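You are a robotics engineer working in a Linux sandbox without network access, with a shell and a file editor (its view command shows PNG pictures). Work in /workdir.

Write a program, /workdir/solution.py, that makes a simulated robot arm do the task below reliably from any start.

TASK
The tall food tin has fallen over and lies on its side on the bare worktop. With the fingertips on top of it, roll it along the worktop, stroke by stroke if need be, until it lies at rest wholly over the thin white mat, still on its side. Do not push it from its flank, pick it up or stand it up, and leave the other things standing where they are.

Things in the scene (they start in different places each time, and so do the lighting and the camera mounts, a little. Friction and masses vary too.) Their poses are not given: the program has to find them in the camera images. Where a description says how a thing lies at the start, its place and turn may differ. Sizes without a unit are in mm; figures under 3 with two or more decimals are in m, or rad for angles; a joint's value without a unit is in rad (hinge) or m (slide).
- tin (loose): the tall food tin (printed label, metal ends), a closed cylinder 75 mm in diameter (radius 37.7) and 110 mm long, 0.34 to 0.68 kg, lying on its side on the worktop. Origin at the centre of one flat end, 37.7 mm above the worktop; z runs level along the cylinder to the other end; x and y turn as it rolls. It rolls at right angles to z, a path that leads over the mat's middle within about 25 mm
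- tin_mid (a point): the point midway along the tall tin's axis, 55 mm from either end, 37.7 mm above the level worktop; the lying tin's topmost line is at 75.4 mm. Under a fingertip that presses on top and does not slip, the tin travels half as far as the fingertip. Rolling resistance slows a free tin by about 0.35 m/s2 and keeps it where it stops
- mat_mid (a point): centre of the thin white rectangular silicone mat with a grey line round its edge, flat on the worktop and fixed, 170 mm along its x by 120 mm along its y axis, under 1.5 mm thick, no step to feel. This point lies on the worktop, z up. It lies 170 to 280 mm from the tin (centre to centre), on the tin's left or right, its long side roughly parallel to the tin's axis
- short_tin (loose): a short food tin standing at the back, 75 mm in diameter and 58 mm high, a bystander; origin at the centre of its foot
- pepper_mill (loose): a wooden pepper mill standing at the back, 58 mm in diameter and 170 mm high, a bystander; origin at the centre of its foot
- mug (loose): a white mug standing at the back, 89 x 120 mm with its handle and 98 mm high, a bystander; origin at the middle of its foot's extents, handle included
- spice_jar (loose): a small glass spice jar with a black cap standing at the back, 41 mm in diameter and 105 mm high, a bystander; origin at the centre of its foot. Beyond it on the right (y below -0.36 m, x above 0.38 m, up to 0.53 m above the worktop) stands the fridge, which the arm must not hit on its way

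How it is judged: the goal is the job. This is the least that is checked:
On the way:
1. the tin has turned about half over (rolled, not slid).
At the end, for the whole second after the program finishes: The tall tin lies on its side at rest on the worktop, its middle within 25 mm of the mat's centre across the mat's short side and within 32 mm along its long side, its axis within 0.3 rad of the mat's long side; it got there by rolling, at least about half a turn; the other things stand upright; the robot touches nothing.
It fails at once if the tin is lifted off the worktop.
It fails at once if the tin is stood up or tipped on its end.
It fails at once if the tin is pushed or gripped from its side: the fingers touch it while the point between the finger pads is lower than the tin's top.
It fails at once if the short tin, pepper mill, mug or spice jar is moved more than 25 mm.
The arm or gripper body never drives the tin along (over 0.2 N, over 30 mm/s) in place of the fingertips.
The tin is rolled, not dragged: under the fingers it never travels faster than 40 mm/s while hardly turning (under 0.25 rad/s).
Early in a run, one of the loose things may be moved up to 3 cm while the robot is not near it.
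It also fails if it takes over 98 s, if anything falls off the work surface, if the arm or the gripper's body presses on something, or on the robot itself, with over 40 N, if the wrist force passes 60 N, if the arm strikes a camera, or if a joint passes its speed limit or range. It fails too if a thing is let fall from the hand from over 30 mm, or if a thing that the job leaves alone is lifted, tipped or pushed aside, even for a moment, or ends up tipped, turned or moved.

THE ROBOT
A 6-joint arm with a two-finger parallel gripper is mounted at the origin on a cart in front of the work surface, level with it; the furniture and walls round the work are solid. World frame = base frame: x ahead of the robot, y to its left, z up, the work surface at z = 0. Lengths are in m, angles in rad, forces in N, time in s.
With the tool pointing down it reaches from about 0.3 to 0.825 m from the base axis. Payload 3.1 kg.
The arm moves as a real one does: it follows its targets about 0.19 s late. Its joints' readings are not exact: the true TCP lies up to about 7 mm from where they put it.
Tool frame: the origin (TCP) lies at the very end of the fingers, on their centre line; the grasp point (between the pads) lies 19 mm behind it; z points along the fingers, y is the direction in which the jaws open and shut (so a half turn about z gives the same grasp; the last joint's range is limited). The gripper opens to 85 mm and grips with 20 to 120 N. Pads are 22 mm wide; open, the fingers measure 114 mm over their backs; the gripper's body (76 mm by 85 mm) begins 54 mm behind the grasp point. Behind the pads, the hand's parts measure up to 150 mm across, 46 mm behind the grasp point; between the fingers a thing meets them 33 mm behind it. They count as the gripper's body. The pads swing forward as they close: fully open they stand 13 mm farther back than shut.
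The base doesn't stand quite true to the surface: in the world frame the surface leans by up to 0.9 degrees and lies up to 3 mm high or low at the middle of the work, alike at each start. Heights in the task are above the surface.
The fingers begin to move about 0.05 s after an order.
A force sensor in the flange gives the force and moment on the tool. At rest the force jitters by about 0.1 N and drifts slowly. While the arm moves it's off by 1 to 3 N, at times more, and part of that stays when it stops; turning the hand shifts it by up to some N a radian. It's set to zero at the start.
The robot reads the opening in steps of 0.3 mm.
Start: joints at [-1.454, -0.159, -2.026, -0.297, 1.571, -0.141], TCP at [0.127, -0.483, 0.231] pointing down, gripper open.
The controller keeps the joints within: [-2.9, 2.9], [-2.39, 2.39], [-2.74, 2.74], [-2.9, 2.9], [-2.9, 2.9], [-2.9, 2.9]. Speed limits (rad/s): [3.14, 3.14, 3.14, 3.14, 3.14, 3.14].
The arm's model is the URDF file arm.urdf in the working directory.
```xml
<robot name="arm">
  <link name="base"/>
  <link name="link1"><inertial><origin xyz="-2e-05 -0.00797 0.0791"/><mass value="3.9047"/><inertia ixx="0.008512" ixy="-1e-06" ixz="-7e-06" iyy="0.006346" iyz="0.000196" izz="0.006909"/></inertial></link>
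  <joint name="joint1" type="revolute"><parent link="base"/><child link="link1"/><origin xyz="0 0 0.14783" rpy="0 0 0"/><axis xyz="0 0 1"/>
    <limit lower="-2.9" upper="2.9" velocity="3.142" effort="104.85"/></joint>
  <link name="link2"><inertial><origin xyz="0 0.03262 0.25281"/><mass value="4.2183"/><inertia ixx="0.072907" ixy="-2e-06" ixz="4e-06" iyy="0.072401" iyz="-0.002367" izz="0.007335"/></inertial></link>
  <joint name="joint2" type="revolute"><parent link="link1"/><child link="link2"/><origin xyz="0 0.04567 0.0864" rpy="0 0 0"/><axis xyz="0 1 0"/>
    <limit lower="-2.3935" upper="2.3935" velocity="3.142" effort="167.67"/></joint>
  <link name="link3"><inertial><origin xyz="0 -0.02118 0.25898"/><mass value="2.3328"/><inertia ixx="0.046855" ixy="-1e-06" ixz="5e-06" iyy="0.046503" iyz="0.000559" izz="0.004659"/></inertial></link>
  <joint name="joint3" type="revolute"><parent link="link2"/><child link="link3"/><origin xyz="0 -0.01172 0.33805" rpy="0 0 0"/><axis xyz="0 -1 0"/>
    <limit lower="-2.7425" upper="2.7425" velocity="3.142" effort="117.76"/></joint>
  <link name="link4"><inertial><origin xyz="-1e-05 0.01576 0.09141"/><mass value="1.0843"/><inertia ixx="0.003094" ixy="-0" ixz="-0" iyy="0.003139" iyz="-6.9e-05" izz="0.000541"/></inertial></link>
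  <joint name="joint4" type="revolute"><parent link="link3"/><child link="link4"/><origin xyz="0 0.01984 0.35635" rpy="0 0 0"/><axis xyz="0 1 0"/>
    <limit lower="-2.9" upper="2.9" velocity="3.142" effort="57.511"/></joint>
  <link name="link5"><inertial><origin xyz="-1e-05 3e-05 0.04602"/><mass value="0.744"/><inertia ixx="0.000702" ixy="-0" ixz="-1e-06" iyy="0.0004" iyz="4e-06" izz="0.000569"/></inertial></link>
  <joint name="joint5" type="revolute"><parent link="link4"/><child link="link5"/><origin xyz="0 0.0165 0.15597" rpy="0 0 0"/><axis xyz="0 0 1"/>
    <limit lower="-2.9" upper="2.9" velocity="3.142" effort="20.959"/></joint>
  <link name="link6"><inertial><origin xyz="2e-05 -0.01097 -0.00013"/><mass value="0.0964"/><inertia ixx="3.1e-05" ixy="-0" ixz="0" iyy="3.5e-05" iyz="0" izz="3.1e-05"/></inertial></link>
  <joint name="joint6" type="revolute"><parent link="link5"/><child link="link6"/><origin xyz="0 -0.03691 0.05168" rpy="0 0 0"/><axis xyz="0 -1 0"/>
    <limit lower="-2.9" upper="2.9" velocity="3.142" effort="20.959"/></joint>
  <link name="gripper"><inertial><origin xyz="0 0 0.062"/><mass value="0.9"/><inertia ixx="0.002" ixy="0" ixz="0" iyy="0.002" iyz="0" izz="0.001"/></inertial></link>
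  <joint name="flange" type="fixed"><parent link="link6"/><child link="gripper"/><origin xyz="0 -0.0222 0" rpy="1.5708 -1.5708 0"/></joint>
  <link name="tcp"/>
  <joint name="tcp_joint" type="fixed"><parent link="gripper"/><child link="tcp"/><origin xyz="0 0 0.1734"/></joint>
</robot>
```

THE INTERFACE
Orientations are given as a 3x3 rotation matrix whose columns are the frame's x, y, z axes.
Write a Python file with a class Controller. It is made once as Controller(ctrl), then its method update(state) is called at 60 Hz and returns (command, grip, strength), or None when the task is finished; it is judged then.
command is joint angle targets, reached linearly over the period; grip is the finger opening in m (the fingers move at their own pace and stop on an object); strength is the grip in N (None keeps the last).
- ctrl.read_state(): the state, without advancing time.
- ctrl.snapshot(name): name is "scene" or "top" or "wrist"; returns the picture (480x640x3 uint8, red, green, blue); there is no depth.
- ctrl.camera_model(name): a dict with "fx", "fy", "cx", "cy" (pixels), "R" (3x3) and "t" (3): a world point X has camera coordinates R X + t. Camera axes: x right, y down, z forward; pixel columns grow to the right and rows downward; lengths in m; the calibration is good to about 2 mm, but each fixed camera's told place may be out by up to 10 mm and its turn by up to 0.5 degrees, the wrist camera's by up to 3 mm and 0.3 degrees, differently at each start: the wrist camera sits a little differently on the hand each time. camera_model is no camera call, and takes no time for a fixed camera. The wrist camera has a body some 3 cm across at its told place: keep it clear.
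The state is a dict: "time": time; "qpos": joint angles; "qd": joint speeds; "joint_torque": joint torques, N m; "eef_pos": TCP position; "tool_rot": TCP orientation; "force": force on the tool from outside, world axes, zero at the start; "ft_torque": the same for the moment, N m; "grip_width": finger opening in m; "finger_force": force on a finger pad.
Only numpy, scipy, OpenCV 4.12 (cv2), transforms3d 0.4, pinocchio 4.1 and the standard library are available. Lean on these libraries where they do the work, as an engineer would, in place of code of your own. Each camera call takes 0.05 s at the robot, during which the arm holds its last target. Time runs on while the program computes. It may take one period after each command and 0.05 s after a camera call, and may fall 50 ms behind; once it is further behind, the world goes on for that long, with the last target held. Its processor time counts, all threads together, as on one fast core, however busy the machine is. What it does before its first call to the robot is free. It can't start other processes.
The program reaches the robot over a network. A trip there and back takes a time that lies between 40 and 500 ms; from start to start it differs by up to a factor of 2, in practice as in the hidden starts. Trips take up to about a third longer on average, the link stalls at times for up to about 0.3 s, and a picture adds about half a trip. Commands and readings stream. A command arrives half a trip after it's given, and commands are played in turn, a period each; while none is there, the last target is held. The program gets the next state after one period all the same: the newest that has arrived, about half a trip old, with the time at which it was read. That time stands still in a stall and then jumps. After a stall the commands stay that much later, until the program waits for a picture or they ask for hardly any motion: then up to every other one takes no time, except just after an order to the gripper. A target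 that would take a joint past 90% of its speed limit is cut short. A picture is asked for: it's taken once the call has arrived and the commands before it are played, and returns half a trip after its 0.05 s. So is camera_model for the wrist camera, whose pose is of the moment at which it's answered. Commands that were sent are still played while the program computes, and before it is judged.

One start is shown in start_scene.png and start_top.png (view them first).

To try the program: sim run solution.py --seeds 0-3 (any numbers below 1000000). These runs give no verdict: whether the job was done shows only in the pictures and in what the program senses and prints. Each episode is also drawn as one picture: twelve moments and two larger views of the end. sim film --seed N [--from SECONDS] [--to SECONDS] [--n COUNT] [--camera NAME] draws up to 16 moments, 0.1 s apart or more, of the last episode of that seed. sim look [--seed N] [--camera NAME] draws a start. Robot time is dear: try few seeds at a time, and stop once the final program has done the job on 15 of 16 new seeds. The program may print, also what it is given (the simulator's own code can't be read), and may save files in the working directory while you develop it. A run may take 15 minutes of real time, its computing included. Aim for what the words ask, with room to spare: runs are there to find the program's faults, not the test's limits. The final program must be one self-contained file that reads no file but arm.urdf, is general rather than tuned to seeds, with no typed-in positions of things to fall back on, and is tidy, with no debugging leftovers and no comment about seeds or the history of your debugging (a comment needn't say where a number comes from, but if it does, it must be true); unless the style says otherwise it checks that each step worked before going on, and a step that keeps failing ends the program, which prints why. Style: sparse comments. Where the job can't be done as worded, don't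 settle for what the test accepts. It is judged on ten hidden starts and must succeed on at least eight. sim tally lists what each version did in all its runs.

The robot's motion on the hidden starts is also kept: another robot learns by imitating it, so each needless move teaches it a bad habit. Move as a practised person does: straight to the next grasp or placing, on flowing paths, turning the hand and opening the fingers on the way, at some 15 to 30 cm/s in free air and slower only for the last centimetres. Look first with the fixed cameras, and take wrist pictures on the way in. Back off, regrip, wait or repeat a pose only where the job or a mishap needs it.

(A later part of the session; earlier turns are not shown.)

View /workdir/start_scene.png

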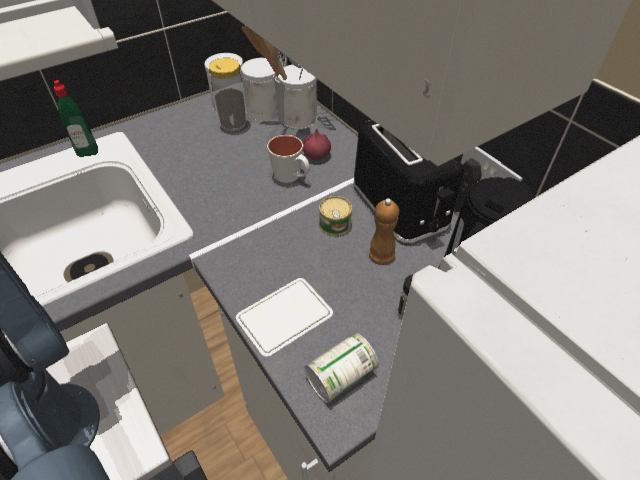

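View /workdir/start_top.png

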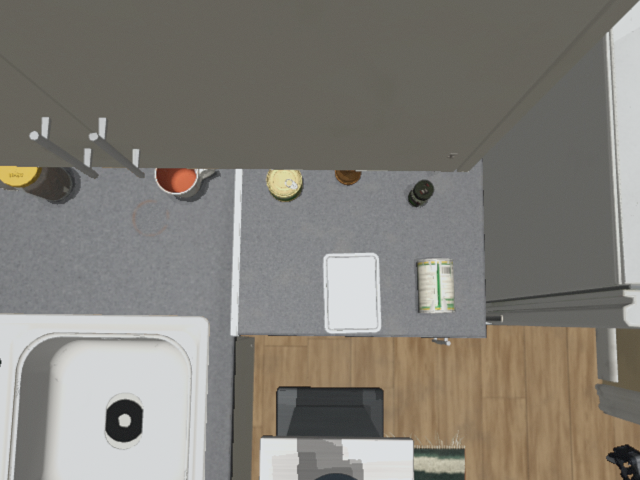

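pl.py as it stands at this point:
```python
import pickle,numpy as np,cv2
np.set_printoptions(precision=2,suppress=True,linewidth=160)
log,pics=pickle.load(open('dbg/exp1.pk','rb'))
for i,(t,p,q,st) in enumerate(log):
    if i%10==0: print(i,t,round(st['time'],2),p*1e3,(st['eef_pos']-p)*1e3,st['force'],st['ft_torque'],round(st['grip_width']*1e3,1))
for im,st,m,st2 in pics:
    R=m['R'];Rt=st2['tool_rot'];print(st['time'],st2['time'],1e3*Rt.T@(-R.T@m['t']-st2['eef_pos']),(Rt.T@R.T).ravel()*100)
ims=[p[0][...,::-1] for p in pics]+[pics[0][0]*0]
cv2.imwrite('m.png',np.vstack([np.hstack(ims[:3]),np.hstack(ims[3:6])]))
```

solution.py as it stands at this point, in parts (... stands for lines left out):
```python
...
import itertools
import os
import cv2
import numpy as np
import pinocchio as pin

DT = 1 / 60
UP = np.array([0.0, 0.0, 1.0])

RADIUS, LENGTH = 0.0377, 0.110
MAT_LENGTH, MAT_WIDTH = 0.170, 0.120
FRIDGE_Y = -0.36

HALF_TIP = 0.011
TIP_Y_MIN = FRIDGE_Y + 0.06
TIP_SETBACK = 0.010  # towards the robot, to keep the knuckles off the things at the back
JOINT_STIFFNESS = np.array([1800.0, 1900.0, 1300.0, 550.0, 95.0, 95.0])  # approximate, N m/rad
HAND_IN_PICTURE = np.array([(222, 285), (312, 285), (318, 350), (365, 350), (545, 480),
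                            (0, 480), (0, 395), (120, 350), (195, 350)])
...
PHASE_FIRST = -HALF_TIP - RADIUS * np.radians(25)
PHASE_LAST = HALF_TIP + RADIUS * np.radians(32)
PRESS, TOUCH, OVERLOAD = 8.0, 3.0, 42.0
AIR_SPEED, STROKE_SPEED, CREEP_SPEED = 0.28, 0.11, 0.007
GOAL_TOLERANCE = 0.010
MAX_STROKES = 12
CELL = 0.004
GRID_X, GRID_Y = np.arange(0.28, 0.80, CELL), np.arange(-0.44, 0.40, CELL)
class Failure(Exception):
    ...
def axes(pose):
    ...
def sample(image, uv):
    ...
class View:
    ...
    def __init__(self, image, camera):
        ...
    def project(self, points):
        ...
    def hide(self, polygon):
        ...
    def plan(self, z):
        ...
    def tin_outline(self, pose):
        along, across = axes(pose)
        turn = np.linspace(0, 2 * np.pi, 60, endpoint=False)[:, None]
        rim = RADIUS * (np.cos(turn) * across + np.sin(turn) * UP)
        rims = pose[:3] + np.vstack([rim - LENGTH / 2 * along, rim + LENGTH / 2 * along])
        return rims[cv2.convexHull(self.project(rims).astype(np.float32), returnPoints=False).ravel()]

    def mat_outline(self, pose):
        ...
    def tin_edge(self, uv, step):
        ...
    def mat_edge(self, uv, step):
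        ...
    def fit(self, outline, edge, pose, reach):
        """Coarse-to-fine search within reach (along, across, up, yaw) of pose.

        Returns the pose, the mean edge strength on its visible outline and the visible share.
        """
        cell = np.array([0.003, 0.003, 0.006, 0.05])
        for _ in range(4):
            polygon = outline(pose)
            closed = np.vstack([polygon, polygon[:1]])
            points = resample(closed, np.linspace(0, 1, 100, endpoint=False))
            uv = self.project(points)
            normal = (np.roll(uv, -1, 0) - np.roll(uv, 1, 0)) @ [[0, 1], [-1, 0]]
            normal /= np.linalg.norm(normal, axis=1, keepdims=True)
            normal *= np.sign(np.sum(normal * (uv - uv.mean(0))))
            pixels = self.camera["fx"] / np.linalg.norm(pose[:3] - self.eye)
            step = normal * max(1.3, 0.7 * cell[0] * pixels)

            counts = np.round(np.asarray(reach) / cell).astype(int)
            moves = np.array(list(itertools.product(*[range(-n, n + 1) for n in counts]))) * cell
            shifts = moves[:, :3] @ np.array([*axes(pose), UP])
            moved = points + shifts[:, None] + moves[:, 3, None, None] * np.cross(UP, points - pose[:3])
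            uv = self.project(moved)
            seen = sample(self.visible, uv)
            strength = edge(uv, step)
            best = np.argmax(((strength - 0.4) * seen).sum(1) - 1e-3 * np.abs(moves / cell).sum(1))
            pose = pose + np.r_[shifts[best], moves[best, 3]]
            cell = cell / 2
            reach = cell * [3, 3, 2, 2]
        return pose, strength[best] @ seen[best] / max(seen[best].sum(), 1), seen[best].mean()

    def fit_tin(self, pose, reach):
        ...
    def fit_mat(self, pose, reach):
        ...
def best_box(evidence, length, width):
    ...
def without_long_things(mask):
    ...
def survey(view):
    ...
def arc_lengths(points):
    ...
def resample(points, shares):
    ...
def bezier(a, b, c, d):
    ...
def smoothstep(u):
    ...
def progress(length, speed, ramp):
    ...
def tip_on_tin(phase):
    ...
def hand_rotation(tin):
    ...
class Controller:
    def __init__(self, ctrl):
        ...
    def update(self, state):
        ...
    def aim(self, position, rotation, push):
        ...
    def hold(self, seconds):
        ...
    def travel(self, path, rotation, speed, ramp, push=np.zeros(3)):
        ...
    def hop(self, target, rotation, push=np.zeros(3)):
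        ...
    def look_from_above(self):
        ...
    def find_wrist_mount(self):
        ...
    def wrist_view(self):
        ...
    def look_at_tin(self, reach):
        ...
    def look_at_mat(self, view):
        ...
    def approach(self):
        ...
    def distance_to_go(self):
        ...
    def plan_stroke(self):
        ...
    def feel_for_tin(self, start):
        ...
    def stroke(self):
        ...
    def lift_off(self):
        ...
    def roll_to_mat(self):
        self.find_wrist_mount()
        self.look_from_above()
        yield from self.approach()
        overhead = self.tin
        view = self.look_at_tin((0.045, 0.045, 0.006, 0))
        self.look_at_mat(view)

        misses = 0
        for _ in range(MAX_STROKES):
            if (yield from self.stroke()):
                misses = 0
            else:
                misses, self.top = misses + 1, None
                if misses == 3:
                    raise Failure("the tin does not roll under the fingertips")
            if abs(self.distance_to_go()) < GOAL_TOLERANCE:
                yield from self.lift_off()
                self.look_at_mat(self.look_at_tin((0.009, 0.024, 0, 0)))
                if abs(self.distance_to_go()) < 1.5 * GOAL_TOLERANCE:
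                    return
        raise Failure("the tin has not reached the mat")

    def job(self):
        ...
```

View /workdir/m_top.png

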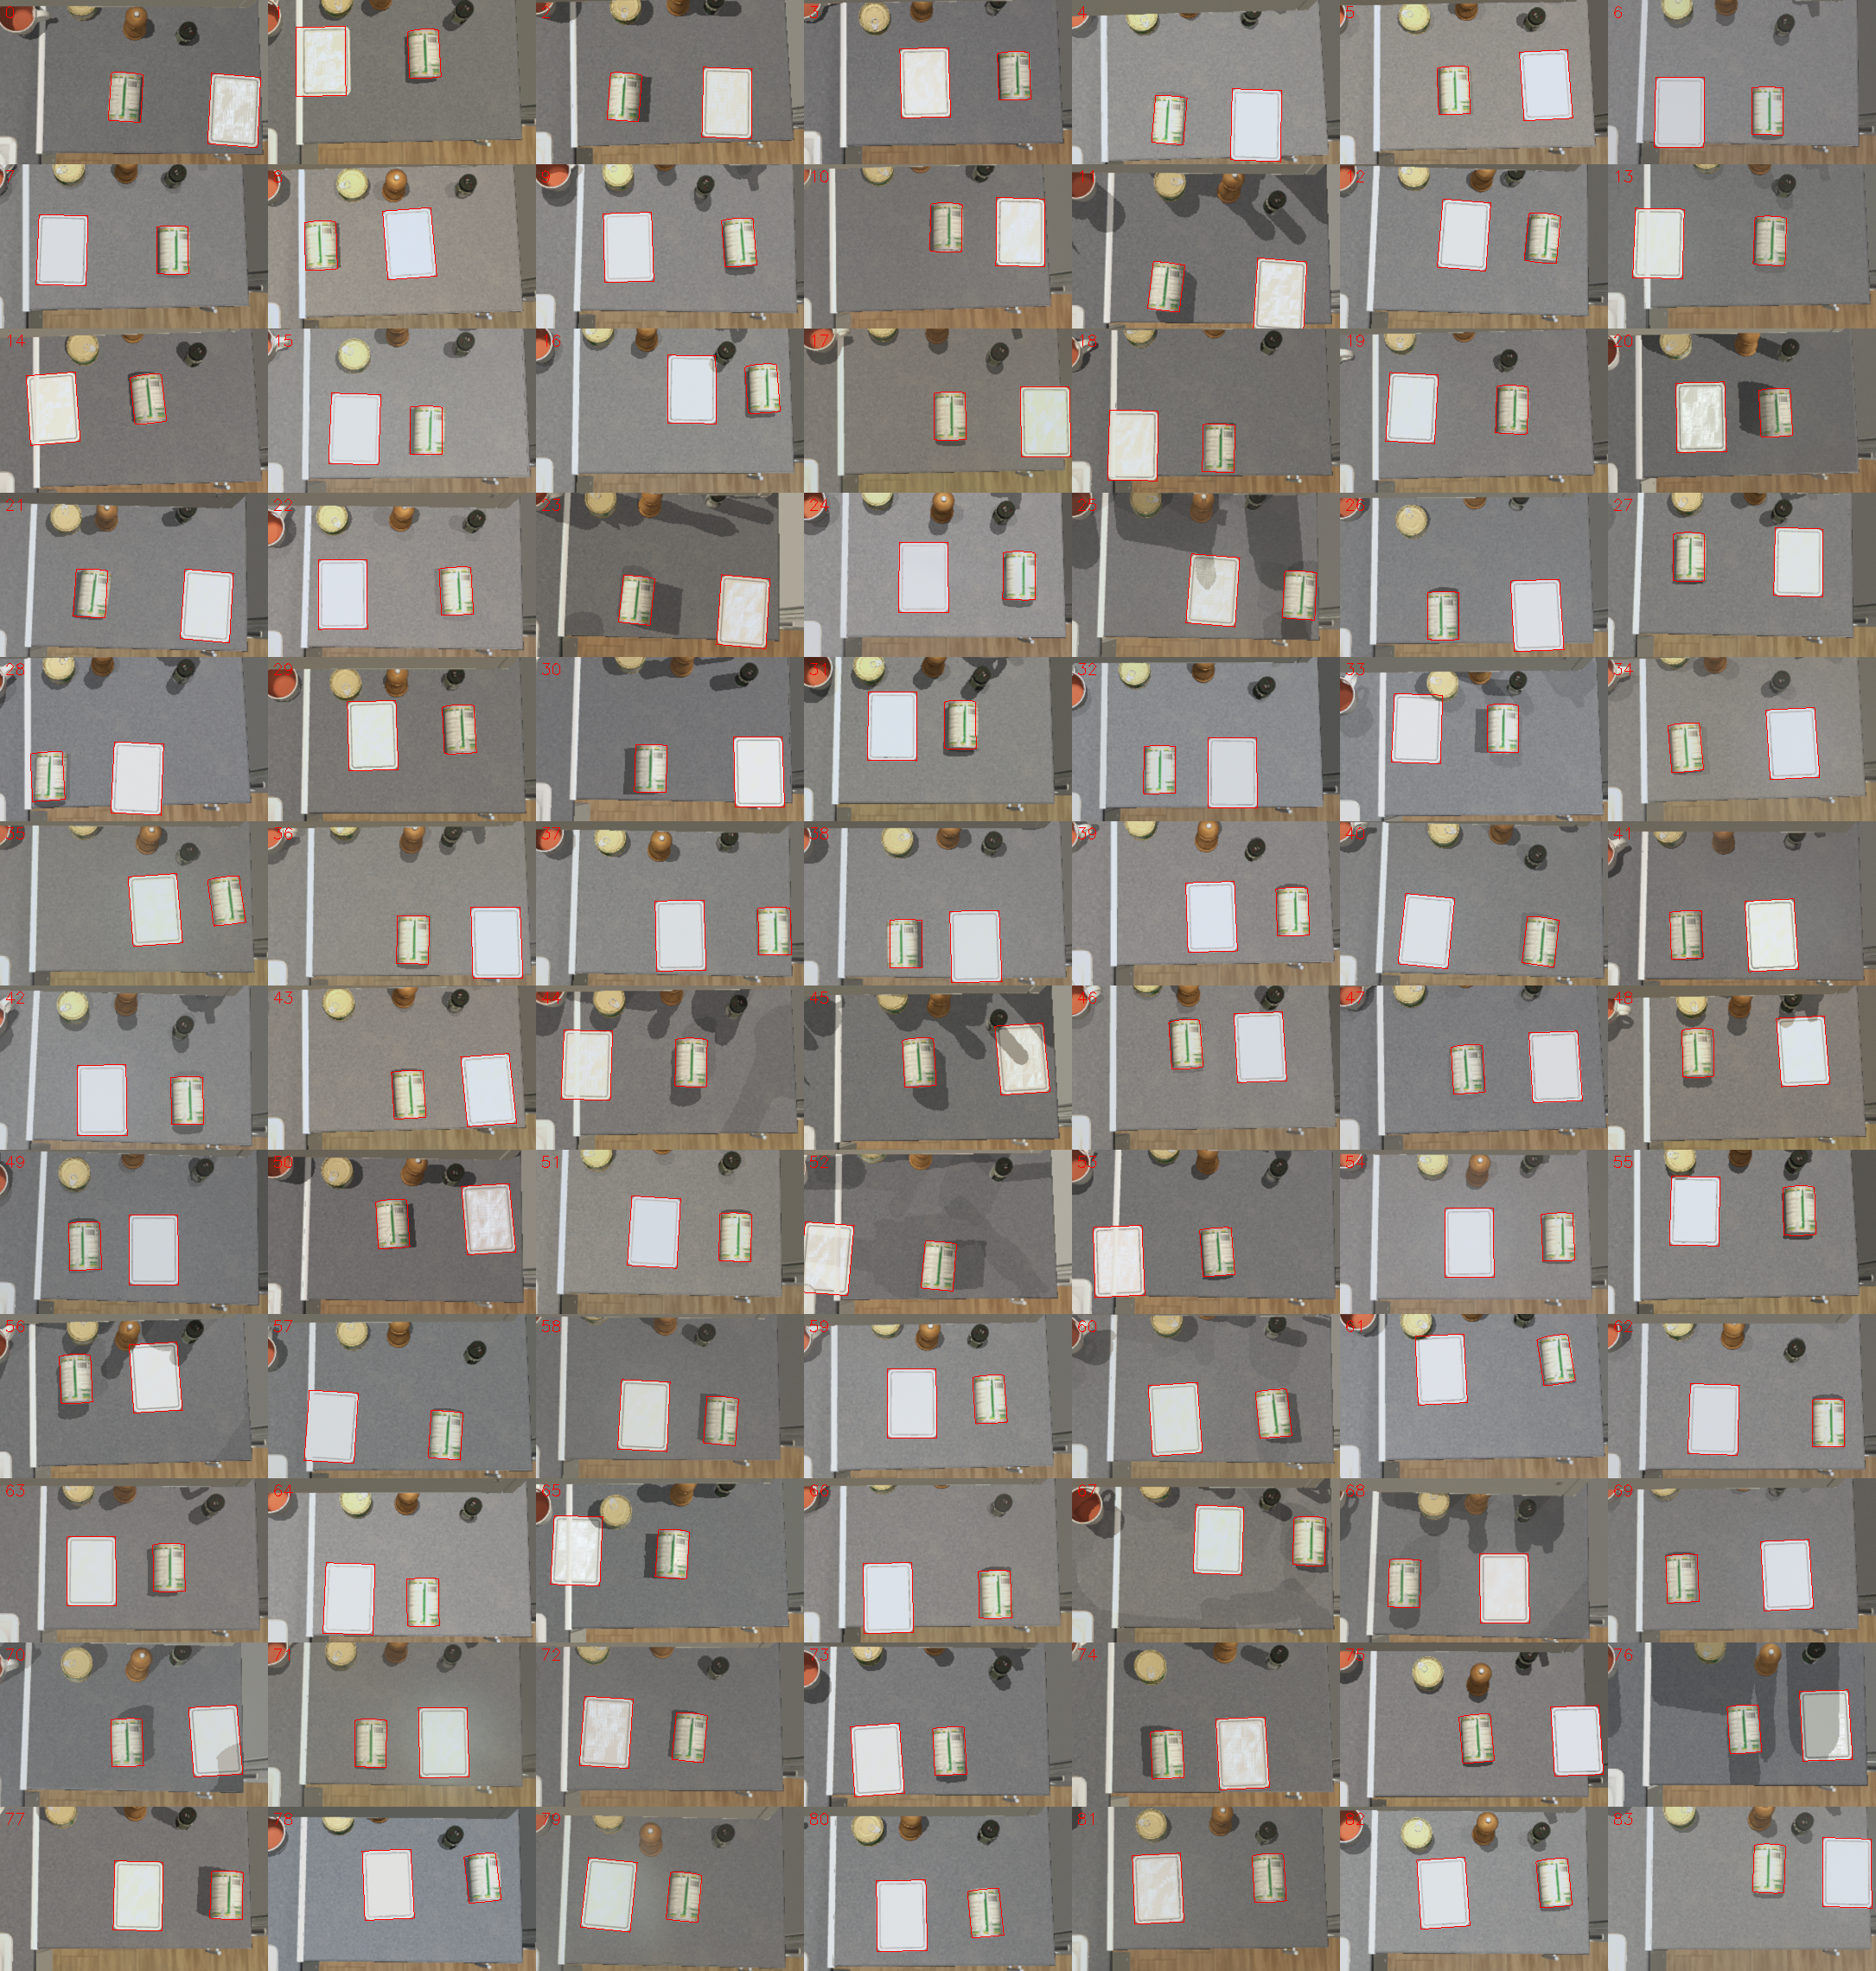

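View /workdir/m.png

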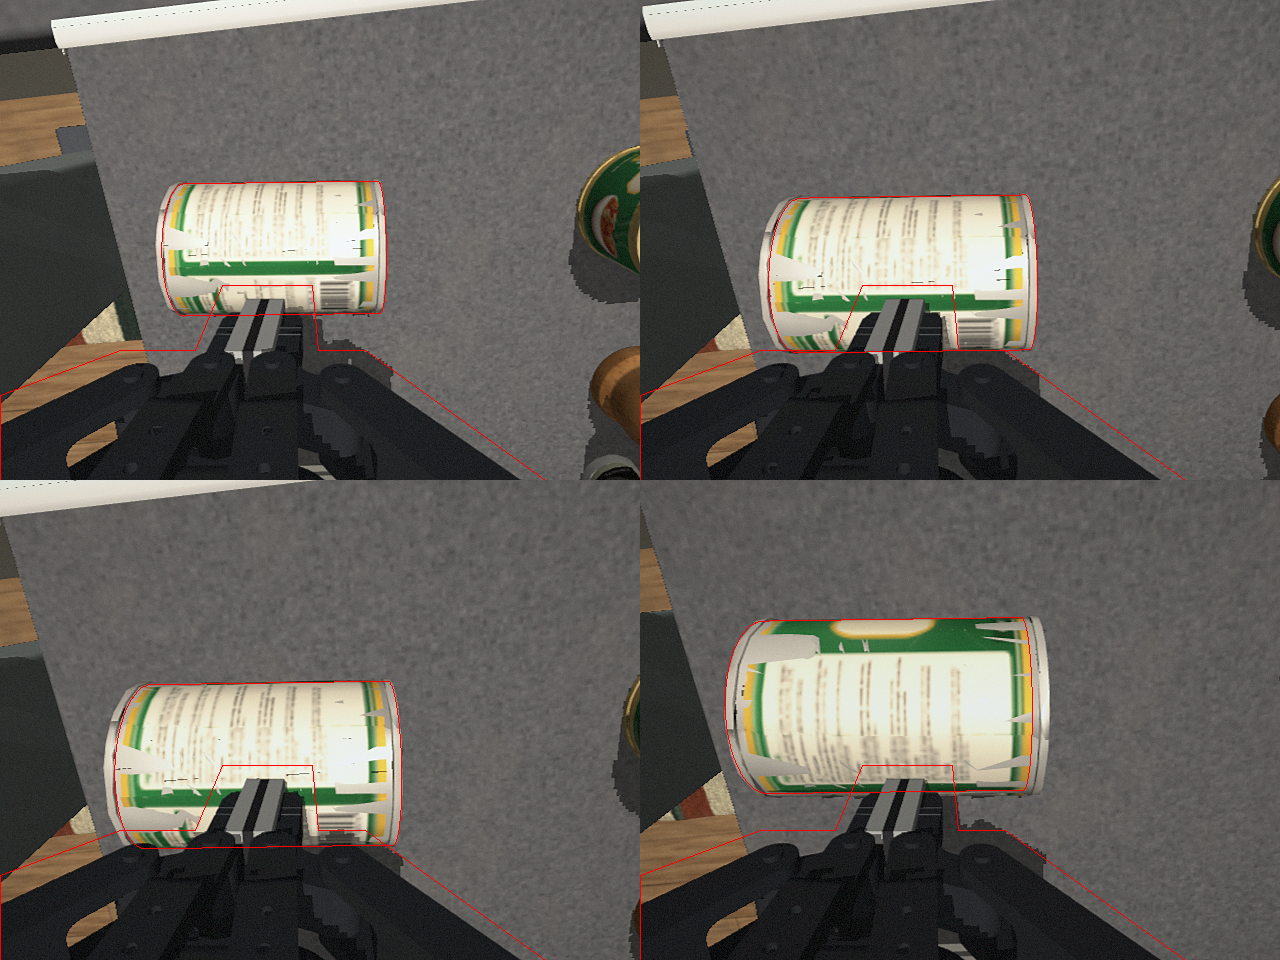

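```bash
cd /workdir; sed -i 's/rim = RADIUS \* (np.cos(turn)/rim = LABEL_RADIUS * (np.cos(turn)/; s/^RADIUS, LENGTH = 0.0377, 0.110/RADIUS, LENGTH = 0.0377, 0.110\nLABEL_RADIUS = 0.0366  # the rims stand a little proud of the label/' solution.py; cat > t4.py <<'E'
from solution import *
import solution,pickle
np.set_printoptions(precision=4,suppress=True)
log,pics=pickle.load(open('dbg/exp1.pk','rb'))
for R in (.0360,.0364,.0368,.0372):
  solution.LABEL_RADIUS=R; print(R)
  for im,st,m,_ in pics:
    v=View(im,m); v.hide(HAND_IN_PICTURE); p,a,b=v.fit_tin(np.array([.484,.096,RADIUS,-.1]),(.045,.045,.006,0)); print(p,a,b)
E
python t4.py
```

```text
0.036
[ 0.4789  0.0942  0.0444 -0.0813] 0.88762397 0.86
[ 0.4785  0.0943  0.0437 -0.0875] 0.8790809 0.73
[ 0.48    0.0941  0.0437 -0.0875] 0.88463706 0.69
[ 0.4784  0.0668  0.0437 -0.1063] 0.82006544 0.89
[ 0.4781  0.0676  0.0444 -0.1   ] 0.8481758 0.88538086
0.0364
[ 0.4789  0.0939  0.0429 -0.0813] 0.8771901 0.8565625
[ 0.4754  0.0927  0.0377 -0.0938] 0.7614166 0.7675
[ 0.48    0.0938  0.0437 -0.0813] 0.86569244 0.68953127
[ 0.478   0.0664  0.0429 -0.1   ] 0.8256097 0.89
[ 0.4781  0.0676  0.0437 -0.1   ] 0.8495076 0.88375
0.0368
[ 0.4789  0.0935  0.0437 -0.0938] 0.866042 0.86
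[ 0.4738  0.0917  0.0347 -0.0938] 0.74665153 0.7821875
[ 0.48    0.0942  0.0429 -0.0813] 0.85124516 0.69
[ 0.479   0.0652  0.0377 -0.0938] 0.7944979 0.89
[ 0.4781  0.0668  0.0429 -0.1   ] 0.84027475 0.88
0.0372
[ 0.4788  0.0931  0.0429 -0.0938] 0.8424143 0.86
[ 0.4794  0.0912  0.0362 -0.0875] 0.8401017 0.74
[ 0.4796  0.0934  0.0422 -0.0875] 0.84301996 0.68
[ 0.479   0.0648  0.0369 -0.1   ] 0.7936342 0.8891797
[ 0.4781  0.0668  0.0422 -0.1   ] 0.8300229 0.88
```

```bash
cd /workdir; sed -i 's/^LABEL_RADIUS = 0.0366/LABEL_RADIUS = 0.036/; s/cell = np.array(\[0.003, 0.003, 0.006, 0.05\])/cell = np.array([0.003, 0.003, 0.004, 0.05])/; s/(0.045, 0.045, 0.006, 0)/(0.045, 0.045, 0.008, 0)/' solution.py
cat > t5.py <<'E'
from solution import *
np.set_printoptions(precision=3,suppress=True)
class C:
    def read_state(s):
        return dict(qpos=np.array([-1.4572,-0.1585,-2.0329,-0.2893,1.5738,-0.141]),eef_pos=np.array([0.1262,-0.4798,0.226]),tool_rot=pin.Quaternion(np.array([[0.2518,-0.9678,0.0013],[-0.9677,-0.2518,0.0146],[-0.0138,-0.005,-0.9999]])).normalized().matrix())
for x in (.43,.62):
  for y in (-.27,-.1,.22):
   for yaw in (-.12,.12):
    c=Controller(C()); c.tin=np.array([x,y,RADIUS,yaw]); Q=[];cl=[];r=[]
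    for q in c.approach():
        Q.append(q); P=c.position+np.array([[.095,.03,0],[.08,.045,0],[0,.075,0],[0,-.075,0],[-.045,0,0],[-.035,.04,0],[-.035,-.04,0]])@c.rotation.T
        cl.append(np.hypot(np.maximum(.38-P[:,0],0),np.maximum(P[:,1]+.36,0)).min()); r.append(np.hypot(*c.position[:2]))
    Q=np.array(Q); print(x,y,yaw,len(Q)/60,round(min(cl),3),round(min(r),3),abs(np.diff(Q,axis=0)).max(0)*60,Q[-1],Q[:,2].min())
E
python t5.py
cat > devtail.py <<'E'

import pickle, time as _t
np.set_printoptions(precision=4, suppress=True)
_B = Controller
_fit = View.fit
FITS = []
def _f(s, outline, edge, pose, reach):
    r = _fit(s, outline, edge, pose, reach); FITS.append((s.idx, outline.__name__, pose, reach, r)); return r
View.fit = _f
_vi = View.__init__
VIEWS = []
def _i(s, image, camera):
    _vi(s, image, camera); s.idx = len(VIEWS); VIEWS.append((image, camera, len(LOG)))
View.__init__ = _i
LOG = []
class Controller(_B):
    def update(s, st):
        r = _B.update(s, st)
        LOG.append((st, s.position, s.command, s.push, s.force, s.top))
        if r is None:
            name = '/workdir/dbg/r%d.pk' % (_t.time() * 10)
            pickle.dump((LOG, VIEWS, FITS), open(name, 'wb')); print(name)
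        return r
E
cat > show.py <<'E'
import sys,pickle,glob,numpy as np,cv2
from solution import *
np.set_printoptions(precision=1,suppress=True,linewidth=170)
fs=sorted(glob.glob('dbg/r*.pk'))[-int(sys.argv[1]):]
rows=[];plots=[]
for f in fs:
    LOG,VIEWS,FITS=pickle.load(open(f,'rb')); print(f)
    ims=[v[0][...,::-1].copy() for v in VIEWS]
    for i,n,p0,reach,(p,a,b) in FITS:
        v=View(*VIEWS[i][:2]); 
        if len(sys.argv)>2: print(i,n[:3],p*1e3,'d',(p-p0)*1e3,round(a,2),round(b,2))
        cv2.polylines(ims[i],[(v.project(getattr(v,n)(p))*16).astype(np.int32)],True,(0,0,255) if n[0]=='t' else (255,0,0),2,shift=4)
    ims=[cv2.resize(i,(320,240),interpolation=cv2.INTER_AREA) for i in ims[1:]]; ims=ims[:1]+ims[1:][-5:]
    rows.append(np.hstack(ims+[ims[0]*0]*(6-len(ims))))
    a=VIEWS[1][2]; L=LOG[a:]; im=np.full((330,1920,3),255,np.uint8); X=np.arange(len(L))*1920/len(L)
    for k in range(-10,50,10): cv2.line(im,(0,250-5*k),(1920,250-5*k),(200,200,200) if k else (0,0,0)); cv2.putText(im,str(k),(0,250-5*k),0,.4,(0,0,0))
    def pl(y,c): cv2.polylines(im,[np.c_[X,250-5*np.array(y)].astype(np.int32)],False,c,1)
    F=np.array([l[4] for l in L]); pl(F[:,0],(0,0,255)); pl(F[:,1],(0,160,0)); pl(F[:,2],(255,0,0))
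    pl([l[1][2]*1e3-50 for l in L],(150,150,150)); pl([l[0]['eef_pos'][2]*1e3-50 for l in L],(0,0,0))
    for v in VIEWS[1:]: x=int((v[2]-a)*1920/len(L)); cv2.line(im,(x,0),(x,330),(255,0,255))
    plots.append(im)
cv2.imwrite('m.png',np.vstack(rows)); cv2.imwrite('f.png',np.vstack(plots))
E
cat solution.py devtail.py > dev.py; sim run dev.py --seeds 2-3; python show.py 2 v
```

View /workdir/m.png

View /workdir/f.png

```text
0.43 -0.27 -0.12 2.6166666666666667 0.047 0.356 [0.736 1.254 0.499 1.022 0.006 1.473] [-0.711  0.039 -2.23  -0.698  1.571 -2.161] -2.4580004028996547
0.43 -0.27 0.12 2.6166666666666667 0.044 0.357 [0.735 1.253 0.502 1.023 0.007 1.618] [-0.714  0.043 -2.226 -0.698  1.571 -2.405] -2.456826020187247
0.43 -0.1 -0.12 2.75 0.068 0.341 [0.779 1.054 0.449 0.905 0.005 1.066] [-0.395 -0.175 -2.426 -0.68   1.571 -1.845] -2.522427079552355
0.43 -0.1 0.12 2.75 0.068 0.341 [0.778 1.057 0.448 0.909 0.006 1.199] [-0.4   -0.173 -2.425 -0.681  1.571 -2.091] -2.5212687312302973
0.43 0.22 -0.12 3.7 0.097 0.276 [1.019 1.182 0.479 0.872 0.005 0.627] [ 0.336 -0.033 -2.302 -0.699  1.571 -1.115] -2.575637870823747
0.43 0.22 0.12 3.7 0.095 0.276 [1.018 1.184 0.478 0.874 0.004 0.706] [ 0.331 -0.036 -2.305 -0.698  1.571 -1.36 ] -2.575318683583633
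0.62 -0.27 -0.12 3.1333333333333333 0.024 0.403 [0.696 0.89  0.769 0.417 0.003 1.188] [-0.521  0.476 -1.663 -0.568  1.571 -1.971] -2.296453363106875
0.62 -0.27 0.12 3.1333333333333333 0.026 0.403 [0.696 0.891 0.771 0.418 0.003 1.299] [-0.524  0.479 -1.659 -0.567  1.571 -2.215] -2.295649568746376
0.62 -0.1 -0.12 3.216666666666667 0.028 0.399 [0.702 0.783 0.583 0.387 0.003 0.886] [-0.275  0.354 -1.841 -0.625  1.571 -1.725] -2.3101925242207044
0.62 -0.1 0.12 3.216666666666667 0.029 0.399 [0.702 0.785 0.585 0.388 0.003 0.994] [-0.278  0.355 -1.84  -0.624  1.571 -1.969] -2.309357089301483
0.62 0.22 -0.12 4.016666666666667 0.066 0.347 [0.811 0.79  0.714 0.418 0.004 0.647] [ 0.239  0.432 -1.729 -0.59   1.571 -1.211] -2.4213761054668845
0.62 0.22 0.12 4.0 0.064 0.347 [0.81  0.791 0.711 0.417 0.004 0.725] [ 0.236  0.43  -1.732 -0.591  1.571 -1.455] -2.4200602137880494
seed 2: ran (21.98 s, 0.86 s of it while the program computed)
  peaks (forces smoothed over 0.04 s; joint_speed as a share of its limit): {'wrist_N': 31.59, 'joint_speed': 0.31}
  printed:
    Tin on the mat: -16 mm along and 9 mm across from its centre.
    /workdir/dbg/r17992192035.pk
seed 3: ran (24.01 s, 0.83 s of it while the program computed)
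  peaks (forces smoothed over 0.04 s; joint_speed as a share of its limit): {'wrist_N': 27.63, 'joint_speed': 0.36}
  printed:
    Stopped: the fingertips did not meet the tin.
    /workdir/dbg/r17992192031.pk
seed 2 drawn, picture: /workdir/pics/film_4_2.png
seed 3 drawn, picture: /workdir/pics/film_4_3.png
2 run
dbg/r17992192031.pk
0 mat [513.1  10.5   7.   12.5] d [ 1.1 -1.5  7.  12.5] 0.72 1.0
0 tin [ 523.9 -202.    39.7    6.2] d [-0.1  6.   2.  -6.2] 0.72 1.0
1 tin [ 528.4 -197.8   48.2    6.2] d [4.5 4.2 8.5 0. ] 0.77 0.86
1 mat [513.1  10.5  10.5  12.5] d [0. 0. 0. 0.] 0.0 0.0
2 tin [ 528.4 -138.6   46.2    6.2] d [ 0.3  7.1 -2.   0. ] 0.81 0.56
2 mat [517.1  20.7   8.   18.8] d [ 4.  10.2 -0.5  6.3] 0.8 0.45
3 tin [530.3 -82.5  46.2  31.2] d [ 2.2  3.   0.  25. ] 0.78 0.58
3 mat [516.8  19.5   8.   12.5] d [-0.4 -1.1 -0.5 -6.2] 0.8 0.64
4 tin [529.4 -31.   45.7  62.5] d [ 0.7  0.4 -0.5 31.2] 0.55 0.58
4 mat [517.5  20.3   8.   12.5] d [0.7 0.8 0.  0. ] 0.78 0.71
5 tin [522.8  45.   47.7   6.2] d [ -3.4  24.5   2.  -56.2] 0.6 0.7
5 mat [517.5  21.4   8.   18.8] d [-0.   1.1 -2.   6.2] 0.72 0.48
6 tin [524.3  44.8  49.7  12.5] d [ 1.3 23.3  2.   6.3] 0.56 0.91
6 mat [519.9  -5.1  12.5  81.2] d [  2.4 -26.6   0.5  62.5] 0.43 0.32
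dbg/r17992192035.pk
0 mat [ 464.5 -154.9    7.   -68.8] d [  0.5   1.1   7.  -68.8] 0.71 1.0
0 tin [ 483.7   96.4   40.2 -100. ] d [ -0.3   0.4   2.5 -31.3] 0.82 1.0
1 tin [480.   94.1  43.7 -81.3] d [-3.6 -2.3  3.5 18.8] 0.87 0.86
1 mat [ 464.5 -154.9    6.   -68.8] d [0. 0. 0. 0.] 0.0 0.0
2 tin [475.5  38.   43.7 -87.5] d [-0.5 -6.4  0.  -6.3] 0.79 0.89
2 mat [ 464.5 -154.9    6.   -68.8] d [0. 0. 0. 0.] 0.0 0.0
3 tin [ 472.3   -6.8   45.2 -131.3] d [  1.    3.3   1.5 -43.8] 0.82 0.89
3 mat [ 460.7 -155.4   12.   -75. ] d [-3.8 -0.5  4.5 -6.3] 0.71 0.14
4 tin [ 465.2  -58.1   45.7 -156.3] d [ -0.6  -2.2   0.5 -25. ] 0.88 0.89
4 mat [ 462.  -163.8    7.   -50. ] d [-2.5 -8.9 -1.  18.7] 0.82 0.22
5 tin [ 455.  -104.1   48.2 -206.3] d [ -2.7   1.9   2.5 -50. ] 0.68 0.9
5 mat [ 461.5 -159.6    8.5  -68.8] d [-3.  -4.7 -2.   0. ] 0.75 0.35
6 tin [ 444.  -152.7   45.2 -250. ] d [ -0.6   0.9  -3.  -43.8] 0.68 0.9
6 mat [ 460.6 -162.2    8.5  -62.5] d [-3.9 -7.3  1.   6.3] 0.77 0.66
7 tin [ 446.3 -149.8   42.2 -237.5] d [ 2.3  2.9 -3.  12.5] 0.61 1.0
7 mat [ 461.9 -159.6   10.   -62.5] d [1.3 2.5 5.5 0. ] 0.78 0.74
```

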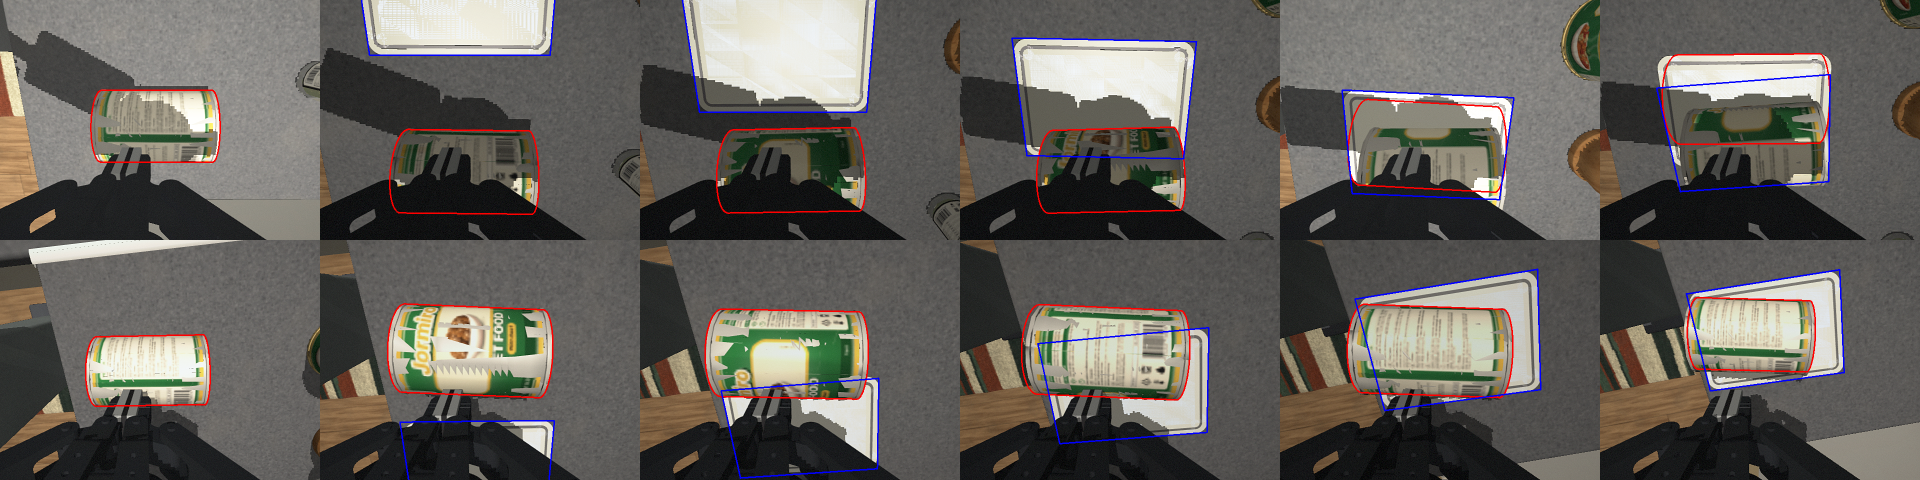

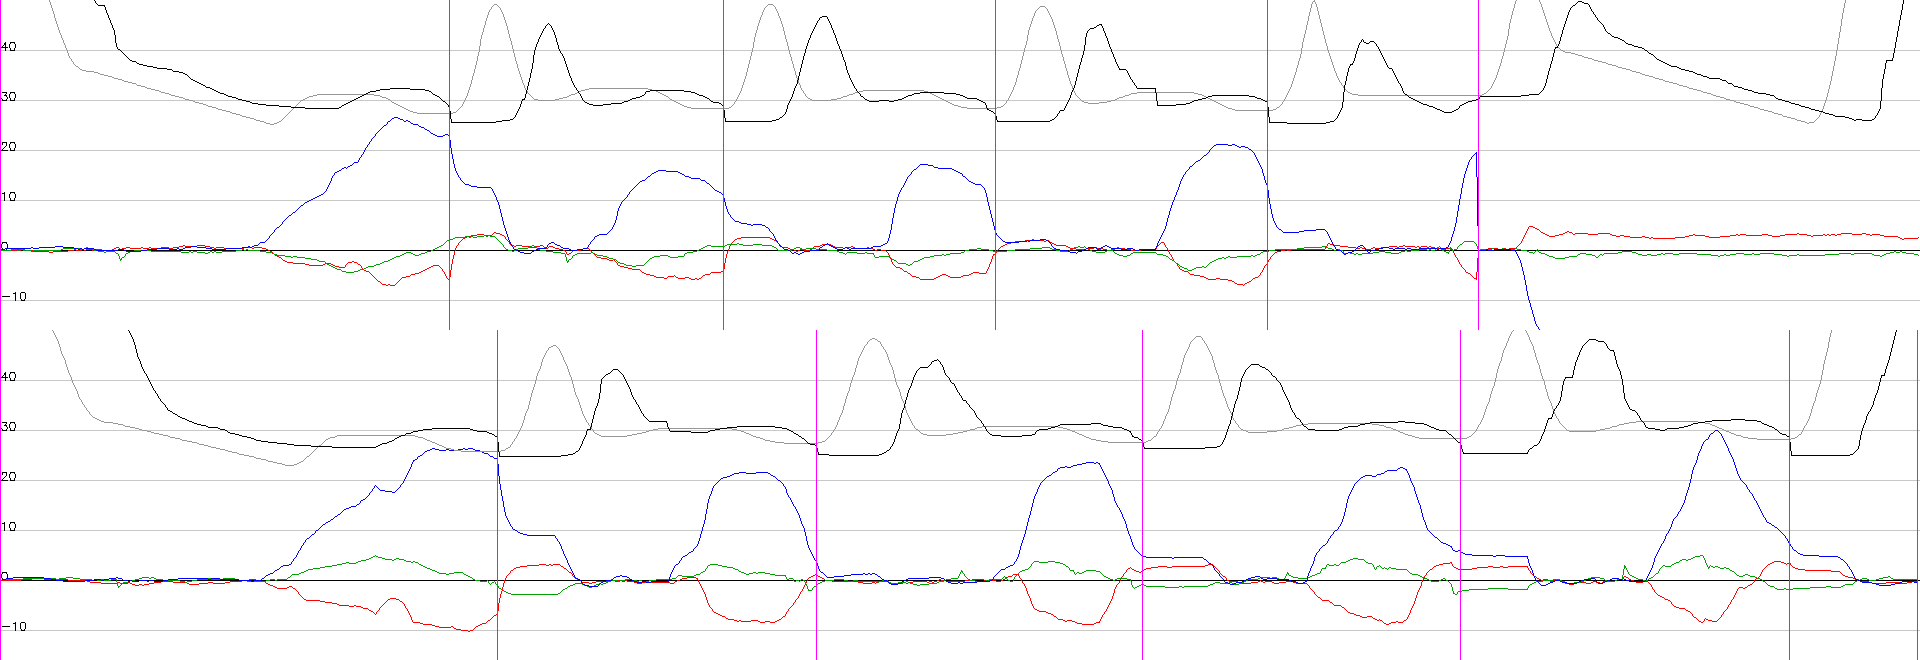

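```bash
cd /workdir; cat > t6.py <<'E'
from solution import *
import pickle,glob
out=[]
for f,idx in (('dbg/r17992192031.pk',(2,4,5)),('dbg/r17992192035.pk',(7,))):
  LOG,VIEWS,FITS=pickle.load(open(f,'rb'))
  for i in idx:
    v=View(*VIEWS[i][:2]); y=v.colour[...,1]-v.colour[...,2]; g=v.colour[...,1]-v.colour[...,0]
    out.append(np.hstack([VIEWS[i][0][...,::-1]]+[cv2.cvtColor(np.clip(128+a*600,0,255).astype(np.uint8),8) for a in (y,g)])[80:420])
cv2.imwrite('m.png',np.vstack(out))
E
python t6.py
```

View /workdir/m.png

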